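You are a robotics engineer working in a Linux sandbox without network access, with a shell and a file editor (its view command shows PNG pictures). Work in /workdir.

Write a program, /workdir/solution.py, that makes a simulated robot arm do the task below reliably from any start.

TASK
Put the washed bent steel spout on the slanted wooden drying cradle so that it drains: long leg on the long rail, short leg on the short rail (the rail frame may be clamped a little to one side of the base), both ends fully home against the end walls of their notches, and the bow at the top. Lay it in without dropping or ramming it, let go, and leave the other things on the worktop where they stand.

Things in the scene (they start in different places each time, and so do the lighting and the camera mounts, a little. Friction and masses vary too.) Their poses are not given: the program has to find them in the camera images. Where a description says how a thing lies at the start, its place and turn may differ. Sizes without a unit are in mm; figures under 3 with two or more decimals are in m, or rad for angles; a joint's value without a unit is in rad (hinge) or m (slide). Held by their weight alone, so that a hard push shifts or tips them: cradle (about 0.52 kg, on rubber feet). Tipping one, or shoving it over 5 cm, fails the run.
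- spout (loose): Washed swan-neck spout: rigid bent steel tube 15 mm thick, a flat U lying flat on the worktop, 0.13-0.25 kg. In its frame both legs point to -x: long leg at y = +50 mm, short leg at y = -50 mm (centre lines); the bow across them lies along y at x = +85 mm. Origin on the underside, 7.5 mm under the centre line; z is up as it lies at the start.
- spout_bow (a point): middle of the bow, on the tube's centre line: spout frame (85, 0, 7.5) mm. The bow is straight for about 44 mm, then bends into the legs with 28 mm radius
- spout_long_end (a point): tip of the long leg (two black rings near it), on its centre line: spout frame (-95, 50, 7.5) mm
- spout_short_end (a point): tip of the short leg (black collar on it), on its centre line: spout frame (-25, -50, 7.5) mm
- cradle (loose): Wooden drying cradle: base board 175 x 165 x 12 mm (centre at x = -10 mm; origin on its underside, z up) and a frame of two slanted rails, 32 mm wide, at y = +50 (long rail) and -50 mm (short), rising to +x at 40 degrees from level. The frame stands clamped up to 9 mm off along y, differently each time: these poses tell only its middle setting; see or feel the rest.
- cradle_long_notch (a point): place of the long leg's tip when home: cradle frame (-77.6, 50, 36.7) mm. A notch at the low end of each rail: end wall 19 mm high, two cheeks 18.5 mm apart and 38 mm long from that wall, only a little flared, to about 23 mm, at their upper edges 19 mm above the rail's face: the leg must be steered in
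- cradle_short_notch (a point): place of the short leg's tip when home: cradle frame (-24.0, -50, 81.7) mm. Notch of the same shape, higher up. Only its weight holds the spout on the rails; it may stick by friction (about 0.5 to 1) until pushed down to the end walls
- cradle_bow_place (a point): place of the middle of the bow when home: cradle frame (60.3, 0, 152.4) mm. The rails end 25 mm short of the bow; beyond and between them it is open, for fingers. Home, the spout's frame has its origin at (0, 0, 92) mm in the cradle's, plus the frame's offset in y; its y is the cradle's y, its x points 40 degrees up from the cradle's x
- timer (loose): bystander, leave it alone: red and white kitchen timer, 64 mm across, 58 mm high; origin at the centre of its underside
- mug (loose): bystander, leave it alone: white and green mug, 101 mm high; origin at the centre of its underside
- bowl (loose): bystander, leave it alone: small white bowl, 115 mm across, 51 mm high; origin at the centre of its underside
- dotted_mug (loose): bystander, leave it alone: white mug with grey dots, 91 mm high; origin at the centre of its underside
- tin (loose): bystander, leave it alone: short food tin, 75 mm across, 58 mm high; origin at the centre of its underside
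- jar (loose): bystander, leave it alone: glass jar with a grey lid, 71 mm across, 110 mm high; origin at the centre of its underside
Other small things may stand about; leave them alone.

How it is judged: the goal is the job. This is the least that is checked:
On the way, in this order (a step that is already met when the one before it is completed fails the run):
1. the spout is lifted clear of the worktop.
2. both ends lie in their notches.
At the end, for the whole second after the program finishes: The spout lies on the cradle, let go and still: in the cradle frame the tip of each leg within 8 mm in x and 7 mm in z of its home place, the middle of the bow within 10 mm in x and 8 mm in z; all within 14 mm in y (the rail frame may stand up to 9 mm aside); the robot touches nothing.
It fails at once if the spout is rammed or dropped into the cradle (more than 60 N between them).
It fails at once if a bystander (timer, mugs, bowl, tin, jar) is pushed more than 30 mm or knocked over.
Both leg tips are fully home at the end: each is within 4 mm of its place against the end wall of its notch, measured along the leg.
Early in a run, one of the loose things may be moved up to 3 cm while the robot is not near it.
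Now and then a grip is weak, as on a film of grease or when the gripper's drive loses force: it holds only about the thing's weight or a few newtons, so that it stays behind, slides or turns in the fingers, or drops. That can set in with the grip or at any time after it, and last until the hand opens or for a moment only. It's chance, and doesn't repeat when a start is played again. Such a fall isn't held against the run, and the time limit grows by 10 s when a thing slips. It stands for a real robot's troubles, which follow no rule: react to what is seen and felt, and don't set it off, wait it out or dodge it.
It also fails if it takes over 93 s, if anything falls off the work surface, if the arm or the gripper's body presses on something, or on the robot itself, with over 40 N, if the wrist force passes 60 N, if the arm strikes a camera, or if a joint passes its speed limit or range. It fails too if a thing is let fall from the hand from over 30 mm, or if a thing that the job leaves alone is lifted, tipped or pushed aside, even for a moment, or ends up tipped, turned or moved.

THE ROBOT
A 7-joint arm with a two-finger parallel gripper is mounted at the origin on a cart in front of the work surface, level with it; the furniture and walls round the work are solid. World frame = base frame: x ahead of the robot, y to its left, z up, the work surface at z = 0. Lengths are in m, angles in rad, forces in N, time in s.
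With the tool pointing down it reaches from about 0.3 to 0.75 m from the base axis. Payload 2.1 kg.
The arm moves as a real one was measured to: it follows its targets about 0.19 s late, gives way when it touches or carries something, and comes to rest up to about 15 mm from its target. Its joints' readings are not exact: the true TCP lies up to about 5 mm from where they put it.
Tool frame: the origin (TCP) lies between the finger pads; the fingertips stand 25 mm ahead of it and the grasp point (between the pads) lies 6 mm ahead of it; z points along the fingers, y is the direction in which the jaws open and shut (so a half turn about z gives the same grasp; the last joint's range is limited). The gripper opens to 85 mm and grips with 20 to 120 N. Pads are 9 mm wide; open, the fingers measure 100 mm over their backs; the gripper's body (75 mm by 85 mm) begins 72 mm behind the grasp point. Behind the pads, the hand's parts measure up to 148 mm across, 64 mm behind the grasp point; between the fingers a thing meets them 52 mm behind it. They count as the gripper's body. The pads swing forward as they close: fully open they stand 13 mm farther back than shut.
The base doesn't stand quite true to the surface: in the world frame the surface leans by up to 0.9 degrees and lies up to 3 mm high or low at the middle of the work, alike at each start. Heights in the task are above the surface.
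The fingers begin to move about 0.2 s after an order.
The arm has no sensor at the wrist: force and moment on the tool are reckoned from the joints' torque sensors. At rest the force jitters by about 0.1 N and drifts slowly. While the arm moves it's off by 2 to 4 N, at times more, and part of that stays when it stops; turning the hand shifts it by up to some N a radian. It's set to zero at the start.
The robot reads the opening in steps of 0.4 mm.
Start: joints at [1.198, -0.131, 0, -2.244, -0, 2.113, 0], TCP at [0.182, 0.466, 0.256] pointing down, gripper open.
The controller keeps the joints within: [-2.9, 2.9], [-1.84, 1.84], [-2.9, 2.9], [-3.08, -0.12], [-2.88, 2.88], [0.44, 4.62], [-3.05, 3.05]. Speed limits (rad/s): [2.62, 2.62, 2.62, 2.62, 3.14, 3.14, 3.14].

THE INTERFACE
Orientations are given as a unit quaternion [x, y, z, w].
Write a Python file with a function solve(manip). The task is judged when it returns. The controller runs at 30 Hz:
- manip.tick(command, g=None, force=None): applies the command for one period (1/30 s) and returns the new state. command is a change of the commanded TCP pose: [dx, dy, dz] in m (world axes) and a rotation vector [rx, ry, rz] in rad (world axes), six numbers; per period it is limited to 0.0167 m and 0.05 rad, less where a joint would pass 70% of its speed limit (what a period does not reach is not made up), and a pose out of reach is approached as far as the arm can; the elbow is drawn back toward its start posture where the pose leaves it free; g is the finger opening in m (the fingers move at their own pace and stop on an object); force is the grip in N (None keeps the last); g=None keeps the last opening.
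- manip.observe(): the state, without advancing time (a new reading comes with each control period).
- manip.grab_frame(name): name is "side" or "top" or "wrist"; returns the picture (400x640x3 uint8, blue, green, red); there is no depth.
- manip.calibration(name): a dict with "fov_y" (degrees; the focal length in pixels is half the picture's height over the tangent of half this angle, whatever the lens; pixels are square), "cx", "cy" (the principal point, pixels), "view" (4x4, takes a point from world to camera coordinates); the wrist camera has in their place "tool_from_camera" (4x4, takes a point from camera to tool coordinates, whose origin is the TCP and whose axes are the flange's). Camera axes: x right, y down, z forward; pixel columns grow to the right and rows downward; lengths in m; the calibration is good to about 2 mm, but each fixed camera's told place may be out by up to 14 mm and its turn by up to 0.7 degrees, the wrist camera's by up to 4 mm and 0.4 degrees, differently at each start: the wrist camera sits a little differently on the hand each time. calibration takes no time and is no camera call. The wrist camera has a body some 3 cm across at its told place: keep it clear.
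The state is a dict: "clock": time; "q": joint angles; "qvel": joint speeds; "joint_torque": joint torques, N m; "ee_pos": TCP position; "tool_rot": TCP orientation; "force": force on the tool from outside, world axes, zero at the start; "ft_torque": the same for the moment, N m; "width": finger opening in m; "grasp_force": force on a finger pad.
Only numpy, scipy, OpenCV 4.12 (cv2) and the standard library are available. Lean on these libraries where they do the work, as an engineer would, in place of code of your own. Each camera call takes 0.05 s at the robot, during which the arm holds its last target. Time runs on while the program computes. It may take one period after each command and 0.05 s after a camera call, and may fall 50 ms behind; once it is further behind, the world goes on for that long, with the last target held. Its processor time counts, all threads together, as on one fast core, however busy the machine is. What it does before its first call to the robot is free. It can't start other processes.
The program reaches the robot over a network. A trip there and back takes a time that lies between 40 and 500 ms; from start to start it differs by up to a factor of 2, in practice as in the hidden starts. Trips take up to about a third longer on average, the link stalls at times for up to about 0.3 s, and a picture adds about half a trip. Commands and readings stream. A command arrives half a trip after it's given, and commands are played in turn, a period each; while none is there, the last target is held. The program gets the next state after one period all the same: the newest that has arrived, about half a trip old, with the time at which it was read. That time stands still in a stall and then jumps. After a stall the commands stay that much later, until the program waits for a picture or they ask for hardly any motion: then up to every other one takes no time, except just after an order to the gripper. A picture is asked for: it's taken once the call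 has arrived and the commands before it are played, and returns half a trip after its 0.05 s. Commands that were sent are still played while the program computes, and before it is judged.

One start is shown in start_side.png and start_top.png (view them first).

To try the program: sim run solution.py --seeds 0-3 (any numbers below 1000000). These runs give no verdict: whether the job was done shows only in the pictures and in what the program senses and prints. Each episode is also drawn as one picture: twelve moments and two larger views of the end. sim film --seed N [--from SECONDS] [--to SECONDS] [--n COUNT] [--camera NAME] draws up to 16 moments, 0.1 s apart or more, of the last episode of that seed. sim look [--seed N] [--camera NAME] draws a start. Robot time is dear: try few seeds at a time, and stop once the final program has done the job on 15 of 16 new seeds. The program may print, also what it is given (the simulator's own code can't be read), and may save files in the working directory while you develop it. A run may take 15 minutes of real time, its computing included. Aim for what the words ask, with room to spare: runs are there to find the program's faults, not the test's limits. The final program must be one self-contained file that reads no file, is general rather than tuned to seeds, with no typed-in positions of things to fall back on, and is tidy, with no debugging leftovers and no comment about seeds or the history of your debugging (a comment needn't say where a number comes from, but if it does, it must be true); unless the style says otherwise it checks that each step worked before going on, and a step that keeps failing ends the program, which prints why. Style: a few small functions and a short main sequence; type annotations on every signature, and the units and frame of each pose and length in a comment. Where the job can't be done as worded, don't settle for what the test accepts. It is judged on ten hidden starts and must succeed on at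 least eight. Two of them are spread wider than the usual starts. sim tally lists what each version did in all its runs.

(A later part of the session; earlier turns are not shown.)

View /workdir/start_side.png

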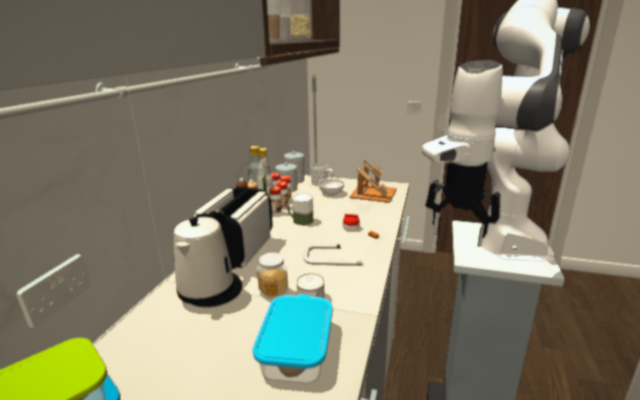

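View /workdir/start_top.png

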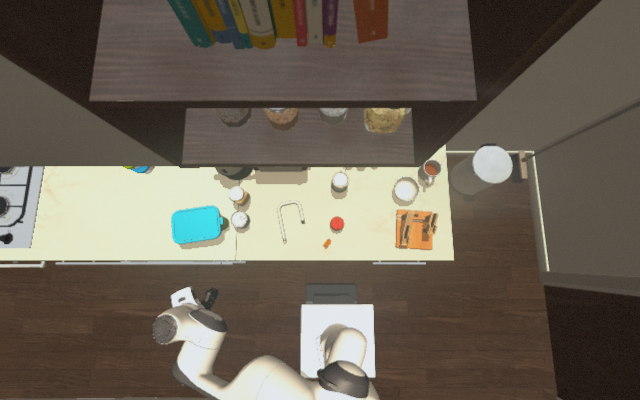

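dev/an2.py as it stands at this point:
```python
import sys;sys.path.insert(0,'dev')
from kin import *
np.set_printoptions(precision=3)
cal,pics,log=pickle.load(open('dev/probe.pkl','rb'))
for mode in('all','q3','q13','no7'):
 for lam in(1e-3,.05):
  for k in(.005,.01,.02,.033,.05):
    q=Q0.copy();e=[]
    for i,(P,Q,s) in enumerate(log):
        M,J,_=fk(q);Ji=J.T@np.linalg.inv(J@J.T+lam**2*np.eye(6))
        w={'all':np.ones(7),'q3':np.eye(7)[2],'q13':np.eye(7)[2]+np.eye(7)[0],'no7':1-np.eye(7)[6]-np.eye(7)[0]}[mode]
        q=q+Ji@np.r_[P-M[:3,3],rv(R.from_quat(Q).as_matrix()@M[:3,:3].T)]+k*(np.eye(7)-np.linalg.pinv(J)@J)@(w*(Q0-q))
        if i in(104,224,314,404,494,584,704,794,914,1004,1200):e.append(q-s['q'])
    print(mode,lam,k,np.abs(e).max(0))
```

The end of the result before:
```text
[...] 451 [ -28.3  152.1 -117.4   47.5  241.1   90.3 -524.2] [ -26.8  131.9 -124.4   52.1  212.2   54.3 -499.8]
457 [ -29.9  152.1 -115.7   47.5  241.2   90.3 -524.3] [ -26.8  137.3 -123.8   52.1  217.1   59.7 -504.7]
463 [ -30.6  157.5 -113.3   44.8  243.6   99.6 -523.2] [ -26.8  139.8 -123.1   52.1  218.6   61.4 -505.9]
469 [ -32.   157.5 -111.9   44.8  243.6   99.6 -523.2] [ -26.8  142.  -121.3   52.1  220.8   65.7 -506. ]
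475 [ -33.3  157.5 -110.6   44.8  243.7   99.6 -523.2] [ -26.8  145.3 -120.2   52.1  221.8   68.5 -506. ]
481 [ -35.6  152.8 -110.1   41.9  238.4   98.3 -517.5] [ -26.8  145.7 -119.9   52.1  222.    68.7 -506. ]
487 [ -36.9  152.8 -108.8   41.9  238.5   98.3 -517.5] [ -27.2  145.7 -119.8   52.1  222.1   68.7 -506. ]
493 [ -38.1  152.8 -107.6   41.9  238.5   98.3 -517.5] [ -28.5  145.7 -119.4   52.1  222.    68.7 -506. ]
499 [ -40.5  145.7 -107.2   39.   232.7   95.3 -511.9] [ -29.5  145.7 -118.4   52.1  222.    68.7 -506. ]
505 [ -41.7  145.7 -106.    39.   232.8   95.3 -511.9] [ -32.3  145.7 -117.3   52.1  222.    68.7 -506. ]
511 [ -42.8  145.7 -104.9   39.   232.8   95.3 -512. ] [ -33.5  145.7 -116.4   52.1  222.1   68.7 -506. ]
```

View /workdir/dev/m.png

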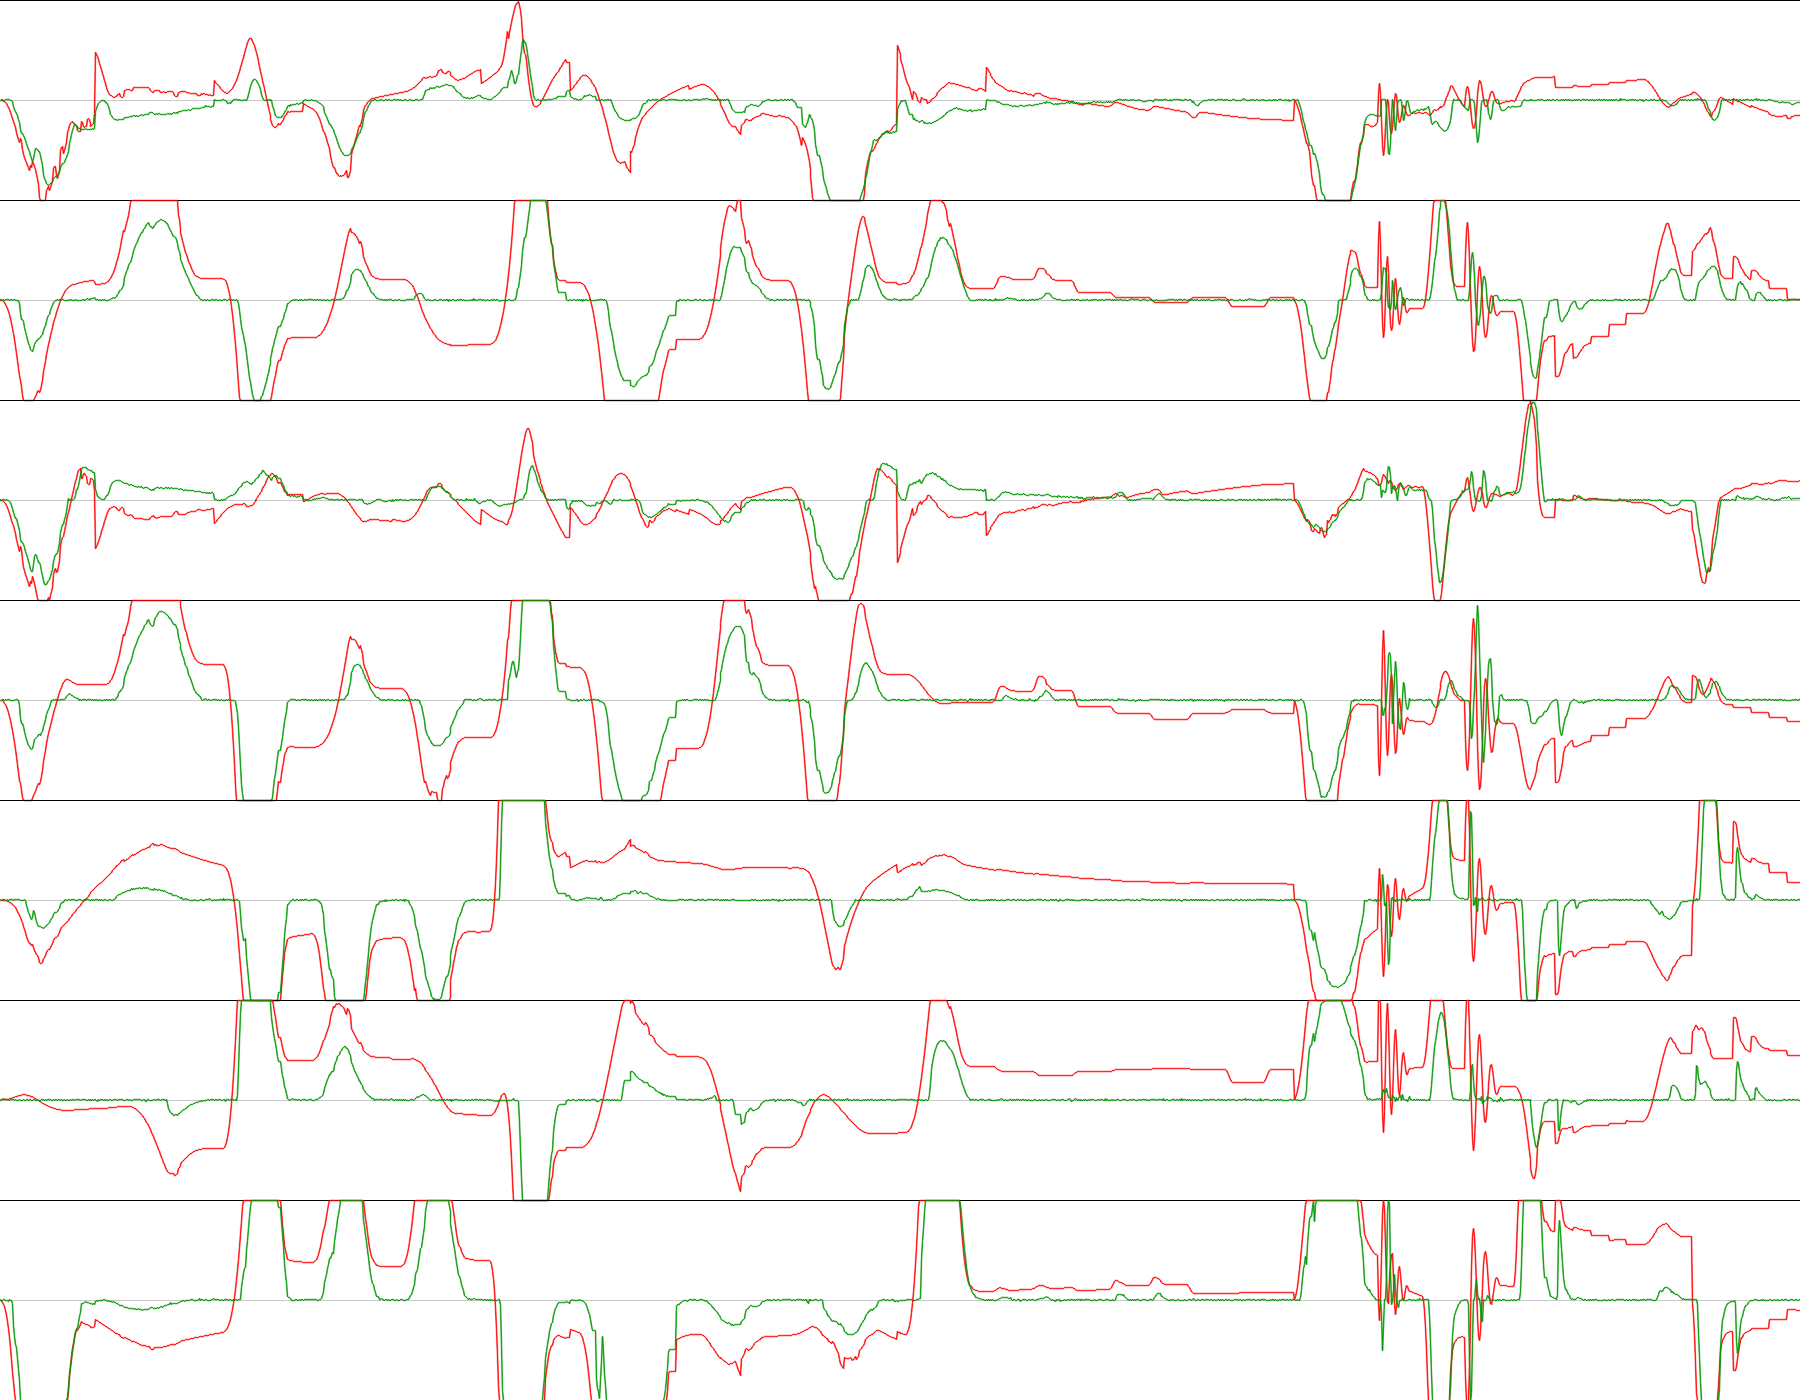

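```bash
cd /workdir; cat > dev/a_vision.py <<'E'
"""Lay the bent steel spout in its slanted drying cradle.

The hand takes the spout by a leg, leaning towards the bow, so that the wrist camera sees both tips.
It measures the spout against the rails in one picture, lowers it into the notches and pushes it home.

Lengths are in m, angles in rad, forces in N, times in s. A pose is a 4x4 matrix that takes points
from a thing's frame to the world, unless a comment names another frame. The "home" frame is where
the spout's frame lies when it is fully home: x up the rails, z out of their faces.
"""
from dataclasses import dataclass
from typing import Any, Callable, Sequence

import cv2
import numpy as np
from numpy.linalg import inv, norm
from scipy.optimize import least_squares
from scipy.spatial.transform import Rotation

Array = np.ndarray
Edges = tuple[Array, Array]  # points (m) and outward unit normals, both in the thing's frame

RADIUS = 0.0075  # m, of the tube
TIPS = np.array([[-0.095, 0.05, RADIUS], [-0.025, -0.05, RADIUS]])  # m, spout frame: long, short
SLOPE = np.radians(40)  # rad, of the rails
HOME_HEIGHT = 0.092  # m, of the home frame's origin in the cradle frame
WORK_AREA = np.array([[0.28, -0.58], [0.80, 0.66]])  # m, world x and y: corners of the area searched


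class Failure(Exception):
    """A step did not work; the message says why."""


# ---------------------------------------------------------------- geometry

def pose(x: Any = 0., y: Any = 0., z: Any = 0., roll: Any = 0., pitch: Any = 0., yaw: Any = 0.) -> Array:
    """A pose from m and rad; given lists of values, a stack of poses with all their combinations."""
    grid = np.stack(np.meshgrid(x, y, z, roll, pitch, yaw), axis=-1).reshape(-1, 6)
    poses = np.tile(np.eye(4), (len(grid), 1, 1))
    poses[:, :3, :3] = Rotation.from_euler("xyz", grid[:, 3:]).as_matrix()
    poses[:, :3, 3] = grid[:, :3]
    return poses.squeeze()


def span(reach: float, step: float) -> Array:
    """Values from -reach to reach."""
    return np.arange(-round(reach / step), round(reach / step) + 1) * step


def apply(poses: Array, points: Array) -> Array:
    """Points (m) taken through one pose or a stack of them."""
    return points @ np.swapaxes(poses[..., :3, :3], -1, -2) + poses[..., None, :3, 3]


def nudged(start: Array, change: Array) -> Array:
    """A pose after a shift (m) and a turn about its origin (rotation vector, rad), in world axes."""
    result = np.eye(4)
    result[:3, :3] = cv2.Rodrigues(change[3:])[0] @ start[:3, :3]
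    result[:3, 3] = start[:3, 3] + change[:3]
    return result


def difference(end: Array, start: Array) -> Array:
    """The change that nudges start to end."""
    turn = Rotation.from_matrix(end[:3, :3] @ start[:3, :3].T).as_rotvec()
    return np.r_[end[:3, 3] - start[:3, 3], turn]


def heading(vector: Array) -> float:
    """Direction (rad) of a vector seen from above."""
    return float(np.arctan2(vector[1], vector[0]))


def wrapped(angle: float) -> float:
    return (angle + np.pi) % (2 * np.pi) - np.pi


def unit(vectors: Array) -> Array:
    return vectors / norm(vectors, axis=-1, keepdims=True)


def centre_line() -> tuple[Array, Array]:
    """Points (m, spout frame) and tangents along the bare steel, from the long tip to the short."""
    bend = np.linspace(0, np.pi / 2, 10)
    line = np.vstack([np.linspace([-0.074, 0.05], [0.052, 0.05], 28),
                      np.c_[0.057 + 0.028 * np.sin(bend), 0.022 + 0.028 * np.cos(bend)],
                      np.linspace([0.085, 0.017], [0.085, -0.017], 8),
                      np.c_[0.057 + 0.028 * np.cos(bend), -0.022 - 0.028 * np.sin(bend)],
                      np.linspace([0.052, -0.05], [-0.010, -0.05], 18)])
    line = np.c_[line, np.full(len(line), RADIUS)]
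    return line, unit(np.gradient(line, axis=0))


TUBE, TANGENTS = centre_line()


# ---------------------------------------------------------------- seeing

class View:
    """A picture and the camera that took it."""

    def __init__(self, image: Array, calibration: dict, state: dict) -> None:
        self.image = cv2.GaussianBlur(image.astype(np.float32), (0, 0), 0.7)
        self.focal = len(image) / 2 / np.tan(np.radians(calibration["fov_y"]) / 2)  # pixels
        self.centre = np.array([calibration["cx"], calibration["cy"]])  # pixels
        self.tool = tool_pose(state)
        blue, green, self.red = cv2.split(np.log(self.image + 6))
        self.tint = (self.red + green) / 2 - blue  # steel < worktop < wood, in light or shade
        self.clear = np.ones(image.shape[:2], np.float32)  # 0 where the hand blocks the view
        if "view" in calibration:
            self.camera = inv(calibration["view"])
        else:
            self.camera = self.tool @ calibration["tool_from_camera"]
            row, column = np.ogrid[:image.shape[0], :image.shape[1]]
            middle = self.project(self.tool[None, :3, 3])[0, 0]
            past_pad = abs(column - middle) - 1100 * state["width"]  # pixels
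            self.clear[(past_pad > -14) & (row > 246 + 0.55 * np.maximum(past_pad - 60, 0)) | (row > 366)] = 0

    def project(self, points: Array) -> Array:
        """Pixels of world points (m)."""
        local = apply(inv(self.camera), points)
        return local[..., :2] / local[..., 2:] * self.focal + self.centre


def tool_pose(state: dict) -> Array:
    return nudged(np.eye(4), np.r_[state["ee_pos"], Rotation.from_quat(state["tool_rot"]).as_rotvec()])


def sample(layer: Array, pixels: Array) -> Array:
    """A picture's values at a 2-D array of pixels; 0 outside it."""
    return cv2.remap(layer, pixels.astype(np.float32), None, cv2.INTER_LINEAR)


def tube_edges(eye: Array) -> Edges:
    """The spout's outline as seen from a point (m, spout frame)."""
    side = unit(np.cross(TANGENTS, TUBE - eye))
    ends = TIPS + [[RADIUS, 0, 0], [0, 0, 0]]  # centres of the rounded long tip and of the collar's face
    rays = unit(ends - eye)
    outward = unit(rays * rays[:, :1] - [1, 0, 0])
    rim = unit(outward * [[1, 1, 1], [0, 1, 1]])
    return (np.vstack([TUBE + RADIUS * side, TUBE - RADIUS * side] + 4 * [ends + RADIUS * rim]),
            np.vstack([side, -side] + 4 * [outward]))


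def strip_edges(_eye: Array) -> Edges:
    """Outline, in the home frame, of the 70 x 11 mm black strip on each rail, as far as no cheek hides it."""
    points, normals = [], []
    for x, y, _ in TIPS:
        for sign in (-1, 1):
            points += [[x + along, y + sign * 0.0056, 0.0005] for along in np.linspace(0.046, 0.082, 10)]
            points += [[x + 0.055 + sign * 0.035, y + across, 0.0005] for across in span(0.002, 0.002)]
            normals += 10 * [[0, sign, 0]] + 3 * [[sign, 0, 0]]
    return np.array(points), np.array(normals)


def match_edges(view: View, layer: Array, placed: Array, edges: Edges, reach: float) -> tuple[Array, ...]:
    """Where the layer rises outward within reach (pixels) of each edge point that is in sight.

    Returns those points, the pixels found, the normals in the picture and the rise per pixel."""
    points, normals = edges
    pixels = view.project(apply(placed, points))
    across = unit(view.project(apply(placed, points + 0.001 * normals)) - pixels)
    steps = span(reach, 0.25)
    lines = pixels[:, None] + steps[:, None] * across[:, None]
    along = across[:, None, ::-1] * [1, -1]
    rise = sum(sample(layer, lines + k * along + across[:, None])
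               - sample(layer, lines + k * along - across[:, None]) for k in (-2, 0, 2)) / 6
    rise = cv2.GaussianBlur(rise, (9, 1), 2)
    best = np.argmax(rise * (1 - 0.5 * (steps / reach) ** 2), axis=1)
    seen = np.flatnonzero(sample(view.clear, lines).min(axis=1) > 0.99)
    return points[seen], lines[seen, best[seen]], across[seen], rise[seen, best[seen]]


def fit_edges(view: View, layer: Array, outline: Callable[[Array], Edges], guess: Array,
              doubt: Sequence[float], least_rise: float) -> tuple[Array, float]:
    """Refine a pose on a thing's edges; also returns the share of the edges in sight that agree.

    doubt is how far the guess may be out, in world axes: three lengths (m), three angles (rad)."""
    def misfit(change: Array) -> Array:
        gaps = np.sum((view.project(apply(nudged(guess, change * doubt), points)) - found) * across, axis=1)
        return np.r_[gaps * (rise > least_rise), 0.5 * change]

    best = np.zeros(6)
    for reach in (10, 6, 4, 3):
        placed = nudged(guess, best * doubt)
        edges = outline((inv(placed) @ view.camera)[:3, 3])
        points, found, across, rise = match_edges(view, layer, placed, edges, reach)
        if len(points) < 25:
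            return guess, 0.0
        best = least_squares(misfit, best, loss="cauchy", f_scale=reach / 4, ftol=1e-3, max_nfev=12).x
    agree = (abs(misfit(best)[:-6]) < 1.8) & (rise > least_rise)
    return nudged(guess, best * doubt), float(agree.mean())


def search_flat_spout(view: View, area: Array) -> Array:
    """Rough pose of the spout lying flat within an area (m, world x and y of two corners)."""
    cell, half = 0.004, 32  # m per cell of a plan of the worktop; cells from a template's centre to its edge
    y, x = np.mgrid[area[0, 1]:area[1, 1]:cell, area[0, 0]:area[1, 0]:cell]
    pixels = view.project(np.dstack([x, y, np.full_like(x, RADIUS)]))
    plan, seen = sample(view.tint, pixels), sample(view.clear, pixels) > 0.99
    worktop = np.percentile(plan[seen], 40)
    plan = np.where(seen, np.minimum(plan, worktop + 0.06), worktop - 0.2).astype(np.float32)
    ridges = cv2.morphologyEx(plan, cv2.MORPH_BLACKHAT, cv2.getStructuringElement(cv2.MORPH_ELLIPSE, (7, 7)))
    ridges = np.pad(np.minimum(ridges / 0.05, 1) * seen, half // 2)
    matches = []
    for turned in pose(yaw=np.radians(np.arange(0, 360, 5))):
        line = np.round((apply(turned, TUBE)[:, :2] / cell + half) * 16).astype(np.int32)
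        core, band = (cv2.polylines(np.zeros((2 * half + 1,) * 2, np.float32), [line], False, 1, width, shift=4)
                      for width in (2, 10))
        scores = cv2.matchTemplate(ridges, core / core.sum() - (band - core) / (band - core).sum(), cv2.TM_CCORR)
        _, score, _, corner = cv2.minMaxLoc(scores)
        matches.append((score, pose(*area[0] + (np.array(corner) + half // 2) * cell) @ turned))
    score, spout = max(matches, key=lambda match: match[0])
    DBG['flat']=score #DEV
    if score < 0.3:
        raise Failure("no spout is seen lying on the worktop")
    return spout


def fit_spout(view: View, candidates: Array) -> Array:
    """The spout's pose in a wrist picture, refined from the likeliest of a stack of poses."""
    points = apply(candidates, TUBE[::2])
    tangents = TANGENTS[::2] @ np.swapaxes(candidates[:, :3, :3], 1, 2)
    side = 1.7 * RADIUS * unit(np.cross(tangents, points - view.camera[:3, 3]))
    middle, left, right = (view.project(points + k * side) for k in (0, -1, 1))
    contrast = np.minimum(sample(view.tint, left), sample(view.tint, right)) - sample(view.tint, middle)
    seen = sample(view.clear, middle)
    scores = (np.clip(contrast / 0.05, 0, 1) * seen).sum(axis=1) / (seen.sum(axis=1) + 8)
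    fits = [fit_edges(view, view.tint, tube_edges, candidates[k], 3 * [0.006] + 3 * [0.06], 0.008)
            for k in np.argsort(-scores)[:3]]
    spout, agreement = max(fits, key=lambda fit: fit[1])
    DBG['fit']=(scores.max(),[f[1] for f in fits]); note('spout',view,spout,DBG['fit']) #DEV
    if agreement < 0.6:
        raise Failure("the spout is not where it was expected")
    return spout


def search_cradle(view: View, candidates: Array) -> Array:
    """Of a stack of home poses, the one that best puts wood on the rails and none on their strips."""
    strips = np.array([[x + along, y, 0] for x, y, _ in TIPS for along in np.linspace(0.028, 0.083, 8)])
    rails = np.vstack([strips + [0, 0.0105, 0], strips - [0, 0.0105, 0], TIPS + [0.012, 0, -RADIUS],
                       np.linspace([0.001, 0.05, 0], [0.053, 0.05, 0], 8)])
    woodiness = np.clip(view.image[..., 2] - view.image[..., 0], 0, None) ** 0.5 * (view.tint > 0.3)
    on_rails = sample(woodiness * view.clear, view.project(apply(candidates, rails))).mean(axis=1)
    on_strips = sample(view.red.max() - view.red, view.project(apply(candidates, strips))).mean(axis=1)
    return candidates[np.argmax(on_rails * on_strips)]


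def find_cradle(view: View) -> Array:
    """Rough home pose from the top picture: the cradle is the largest patch of bright orange."""
    y, x = np.mgrid[WORK_AREA[0, 1]:WORK_AREA[1, 1]:0.005, WORK_AREA[0, 0]:WORK_AREA[1, 0]:0.005]
    blue, green, red = cv2.split(sample(view.image, view.project(np.dstack([x, y, np.full_like(x, 0.03)]))))
    orange = cv2.GaussianBlur(np.clip(np.minimum(red - blue, 3 * (green - blue)), 50, 110), (0, 0), 10)
    if orange.max() < 65:
        raise Failure("no cradle is seen on the worktop")
    k = np.argmax(orange)
    return search_cradle(view, pose(x.flat[k] + span(0.024, 0.004), y.flat[k] + span(0.024, 0.004), HOME_HEIGHT,
                                    pitch=-SLOPE, yaw=np.radians(np.arange(0, 360, 4))))


def fit_cradle(view: View, guess: Array) -> Array:
    """The home pose from a wrist picture that shows the strips of both rails."""
    rough = search_cradle(view, pose(guess[0, 3] + span(0.06, 0.006), guess[1, 3] + span(0.06, 0.003), HOME_HEIGHT,
                                     pitch=-SLOPE, yaw=heading(guess[:3, 0]) + span(0.24, 0.04)))
    home, agreement = fit_edges(view, view.red, strip_edges, rough, [0.01, 0.01, 0.005, 0.008, 0.008, 0.06], 0.08)
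    note('cradle',view,home,agreement) #DEV
    if agreement < 0.65:
        raise Failure("the rails are not seen clearly")
    return home
E
cat > dev/t1.py <<'E'
import pickle,time
DBG={};NOTES=[]
def note(*a):NOTES.append(a)
exec(open('dev/a_vision.py').read())
np.set_printoptions(precision=4,suppress=True,linewidth=170);cv2.setNumThreads(1)
def draw(v,items,k=2):
    im=cv2.resize(v.image.astype('u1'),None,fx=k,fy=k,interpolation=cv2.INTER_CUBIC)
    for kind,P in items:
        pts=(tube_edges if kind=='spout' else strip_edges)((inv(P)@v.camera)[:3,3])[0]
        for u in v.project(apply(P,pts)):cv2.circle(im,tuple(np.round(((u+.5)*k-.5)*8).astype(int)),8,(0,0,255) if kind=='spout' else(0,255,0),-1,cv2.LINE_AA,3)
    return im
def sheet(ims,n,name):
    ims=ims+[ims[0]*0]*(-len(ims)%n);cv2.imwrite(name,np.vstack([np.hstack(ims[i:i+n]) for i in range(0,len(ims),n)]))
def six(P):return np.r_[P[:3,3],Rotation.from_matrix(P[:3,:3]).as_euler('xyz')]
if __name__=='__main__':
    cal,pics,log=pickle.load(open('dev/probe.pkl','rb'));o=[]
    for i in range(72):
        v=View(cv2.imread(f'dev/top/{i}.png'),cal['top'],pics[0][2]);t=time.process_time();s=search_flat_spout(v,WORK_AREA);t1=time.process_time();c=find_cradle(v)
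        print(i,round(DBG['flat'],2),six(s)[[0,1,5]],six(c)[[0,1,5]],round(t1-t,2),round(time.process_time()-t1,2))
        o.append(draw(v,[('spout',s),('c',c)],1.25)[185:345,260:575])
        if i==0:s0,c0=s,c
    sheet(o,6,'dev/m0.png');o=[]
    for i in(3,4,6,7,9,13):
        v=View(pics[i][1],cal['wrist'],pics[i][2]);t=time.process_time()
        try:fit_cradle(v,c0)
        except Failure as e:print(e)
        print(six(NOTES[-1][2]),NOTES[-1][3],time.process_time()-t)
        if i in(4,9,13):o.append(draw(v,[('c',NOTES[-1][2])],1.5))
    v=View(pics[14][1],cal['wrist'],pics[14][2]);t=time.process_time();s=search_flat_spout(v,s0[:2,3]+[[-.17],[.17]]);s=fit_spout(v,s@pose(yaw=span(.03,.03)));print(six(s),DBG,time.process_time()-t)
    o.append(draw(v,[('spout',s)],3)[230:830,:960]);sheet(o,2,'dev/m1.png')
E
python3 dev/t1.py
```

View /workdir/dev/m0.png

View /workdir/dev/m1.png

```text
0 0.82 [ 0.568  -0.068   2.8798] [ 0.529   0.265  -0.1396] 0.06 0.1
1 0.77 [ 0.616   0.264  -1.0472] [ 0.644  -0.155  -0.0698] 0.06 0.07
2 0.75 [ 0.532  -0.14    0.5236] [ 0.634   0.254  -0.3491] 0.06 0.07
3 0.79 [0.6    0.26   1.2217] [ 0.599  -0.24   -0.2793] 0.06 0.07
4 0.71 [ 0.508 -0.16   1.309] [0.615  0.205  3.0718] 0.06 0.07
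5 0.74 [ 0.668  -0.092   1.8326] [ 0.597   0.178  -3.0718] 0.06 0.07
6 0.77 [ 0.516  -0.112  -2.7925] [ 0.575   0.138  -0.1396] 0.06 0.07
7 0.47 [0.472  0.232  2.0944] [ 0.562  -0.079   0.2793] 0.06 0.07
8 0.81 [ 0.564  -0.036  -1.8326] [ 0.529   0.226  -0.0698] 0.06 0.07
9 0.82 [ 0.508   0.164  -0.9599] [ 0.635  -0.177   0.3491] 0.06 0.07
10 0.78 [ 0.576  -0.224   0.0873] [ 0.512   0.253  -2.7227] 0.06 0.07
11 0.75 [ 0.504  -0.124   0.9599] [ 0.619   0.26   -0.3491] 0.06 0.07
12 0.79 [ 0.56    0.216  -1.4835] [ 0.566  -0.137  -0.3491] 0.07 0.07
13 0.76 [0.576  0.244  1.2217] [ 0.585  -0.278  -0.4189] 0.07 0.07
14 0.79 [ 0.512  -0.22   -2.0071] [0.585  0.331  0.0698] 0.06 0.07
15 0.7 [ 0.636  -0.2     1.6581] [0.579 0.233 0.   ] 0.07 0.07
16 0.57 [ 0.604 -0.152 -2.618] [0.611  0.152  0.1396] 0.06 0.07
17 0.79 [ 0.508  -0.28    0.5236] [0.541  0.27   0.0698] 0.06 0.07
18 0.8 [ 0.504   0.132  -2.5307] [ 0.511  -0.141   0.0698] 0.06 0.07
19 0.67 [0.532  0.156  1.4835] [ 0.535  -0.146   0.0698] 0.06 0.07
20 0.75 [ 0.584   0.144  -2.9671] [ 0.599  -0.104   0.4189] 0.06 0.07
21 0.65 [ 0.556  -0.308   0.6981] [0.57   0.167  0.2094] 0.07 0.08
22 0.79 [0.604  0.272  2.9671] [ 0.472  -0.195   0.1396] 0.06 0.07
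23 0.78 [ 0.564  -0.108  -2.7053] [ 0.624   0.353  -0.2793] 0.06 0.08
24 0.74 [ 0.636   0.152  -1.6581] [ 0.582  -0.279  -0.3491] 0.07 0.08
25 0.79 [ 0.58   -0.204  -0.7854] [ 0.59    0.172  -2.8623] 0.06 0.07
26 0.8 [ 0.52   -0.264  -2.3562] [ 0.504   0.309  -0.2793] 0.06 0.07
27 0.8 [0.616  0.156  2.7053] [ 0.536  -0.171  -0.2793] 0.06 0.07
28 0.8 [ 0.624  -0.116  -2.3562] [ 0.586   0.319  -2.6529] 0.06 0.07
29 0.79 [ 0.544  -0.268   2.4435] [ 0.578   0.192  -3.0718] 0.06 0.07
30 0.8 [ 0.5    -0.224   0.6981] [0.544  0.192  0.1396] 0.07 0.07
31 0.78 [0.628  0.2    1.6581] [ 0.546  -0.251  -0.2793] 0.06 0.07
32 0.43 [ 0.392  -0.24    1.5708] [ 0.54   -0.237   0.1396] 0.07 0.07
33 0.41 [0.372  0.58   1.5708] [ 0.49   -0.134   0.0698] 0.06 0.08
34 0.74 [ 0.504  -0.22    0.4363] [ 0.548   0.353  -2.5831] 0.06 0.07
35 0.73 [ 0.516  -0.212  -1.4835] [0.547  0.142  3.1416] 0.07 0.08
36 0.78 [ 0.468  -0.288  -2.4435] [0.486  0.243  0.2793] 0.06 0.07
37 0.73 [ 0.576   0.168  -2.8798] [ 0.502  -0.127  -0.3491] 0.06 0.07
38 0.49 [ 0.532  -0.272   0.0873] [0.65 0.12 0.  ] 0.06 0.07
39 0.82 [0.58   0.14   1.1345] [ 0.675  -0.155  -0.2094] 0.06 0.07
40 0.74 [ 0.492   0.3    -0.5236] [ 0.425  -0.232  -0.2793] 0.06 0.07
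41 0.8 [ 0.508   0.192  -2.0071] [ 0.586 -0.124  0.   ] 0.06 0.07
42 0.78 [ 0.56   -0.208   2.1817] [0.555  0.234  0.1396] 0.06 0.07
43 0.77 [ 0.644  -0.236   2.0071] [ 0.529   0.271  -3.0718] 0.06 0.07
44 0.74 [0.588  0.16   0.4363] [ 0.61   -0.164   0.1396] 0.06 0.07
45 0.76 [ 0.456  -0.272  -3.0543] [0.49   0.308  0.0698] 0.06 0.07
46 0.79 [ 0.592  -0.264  -1.8326] [0.571  0.106  0.2094] 0.06 0.07
47 0.79 [ 0.504  -0.324  -2.7925] [ 0.612   0.243  -2.8623] 0.06 0.07
48 0.81 [ 0.548  -0.18   -3.0543] [ 0.521   0.116  -0.0698] 0.06 0.07
49 0.65 [ 0.476  -0.308   0.6109] [0.641  0.197  0.3491] 0.06 0.07
50 0.72 [ 0.548  -0.08   -0.2618] [0.511 0.213 0.   ] 0.06 0.08
51 0.6 [0.604  0.292  2.8798] [ 0.532  -0.08    0.1396] 0.06 0.07
52 0.77 [ 0.608  -0.252  -1.7453] [ 0.609  0.188 -3.002] 0.06 0.08
53 0.82 [0.544  0.228  0.1745] [ 0.511  -0.123   0.1396] 0.06 0.08
54 0.73 [0.488  0.356  0.8727] [ 0.591  -0.112  -0.1396] 0.07 0.08
55 0.74 [ 0.596   0.196  -0.4363] [ 0.516  -0.232   0.3491] 0.06 0.07
56 0.71 [ 0.584  -0.216  -0.4363] [ 0.525   0.268  -0.0698] 0.07 0.07
57 0.79 [ 0.532  -0.252  -2.4435] [0.56   0.079  0.0698] 0.06 0.07
58 0.81 [0.6    0.22   2.0071] [ 0.52   -0.073  -0.2793] 0.07 0.07
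59 0.79 [ 0.572   0.212  -2.7053] [ 0.497  -0.23    0.4189] 0.06 0.07
60 0.79 [ 0.52    0.308  -1.2217] [ 0.582  -0.129  -0.0698] 0.06 0.07
61 0.83 [0.568  0.272  2.7053] [ 0.63   -0.09    0.3491] 0.06 0.07
62 0.74 [0.54   0.228  2.3562] [ 0.502  -0.12    0.2793] 0.06 0.07
63 0.78 [ 0.524  -0.124   0.8727] [0.535  0.146  0.4189] 0.06 0.07
64 0.86 [ 0.54    0.272  -1.5708] [ 0.491  -0.14    0.2094] 0.06 0.07
65 0.79 [ 0.492  -0.272  -0.0873] [0.494  0.231  0.1396] 0.06 0.07
66 0.76 [0.468  0.144  2.1817] [ 0.606 -0.275  0.   ] 0.07 0.07
67 0.84 [ 0.508  -0.256   2.7925] [0.591  0.187  0.4189] 0.06 0.07
68 0.79 [ 0.54   -0.156  -0.3491] [0.475 0.232 0.   ] 0.06 0.07
69 0.82 [ 0.536  -0.28    0.3491] [0.53  0.348 0.   ] 0.06 0.07
70 0.74 [ 0.552  -0.2     1.6581] [ 0.544   0.355  -0.4887] 0.06 0.07
71 0.74 [ 0.468  -0.308   2.0071] [ 0.546   0.309  -0.2094] 0.06 0.08
[ 0.5287  0.2647  0.09   -0.0019 -0.6957 -0.1423] 0.9655172413793104 0.0632820400000007
[ 0.5229  0.2663  0.0948  0.0314 -0.7359 -0.1566] 1.0 0.0641957099999999
[ 0.5244  0.268   0.0937  0.043  -0.6932 -0.1625] 0.9807692307692307 0.06505719000000099
[ 0.5261  0.2692  0.0891 -0.0023 -0.6966 -0.1537] 1.0 0.06697171000000068
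[ 0.5233  0.2682  0.0952  0.018  -0.6924 -0.1536] 0.9807692307692307 0.06391023000000118
[ 0.5216  0.2623  0.0956  0.0303 -0.7226 -0.1566] 1.0 0.061185679999999465
[ 0.5735 -0.0587  0.0018 -0.014   0.0038  2.8851] {'flat': 0.5478470921516418, 'fit': (np.float32(0.6601483), [0.9669421487603306, 0.9669421487603306, 0.9669421487603306])} 0.1300829599999993
```

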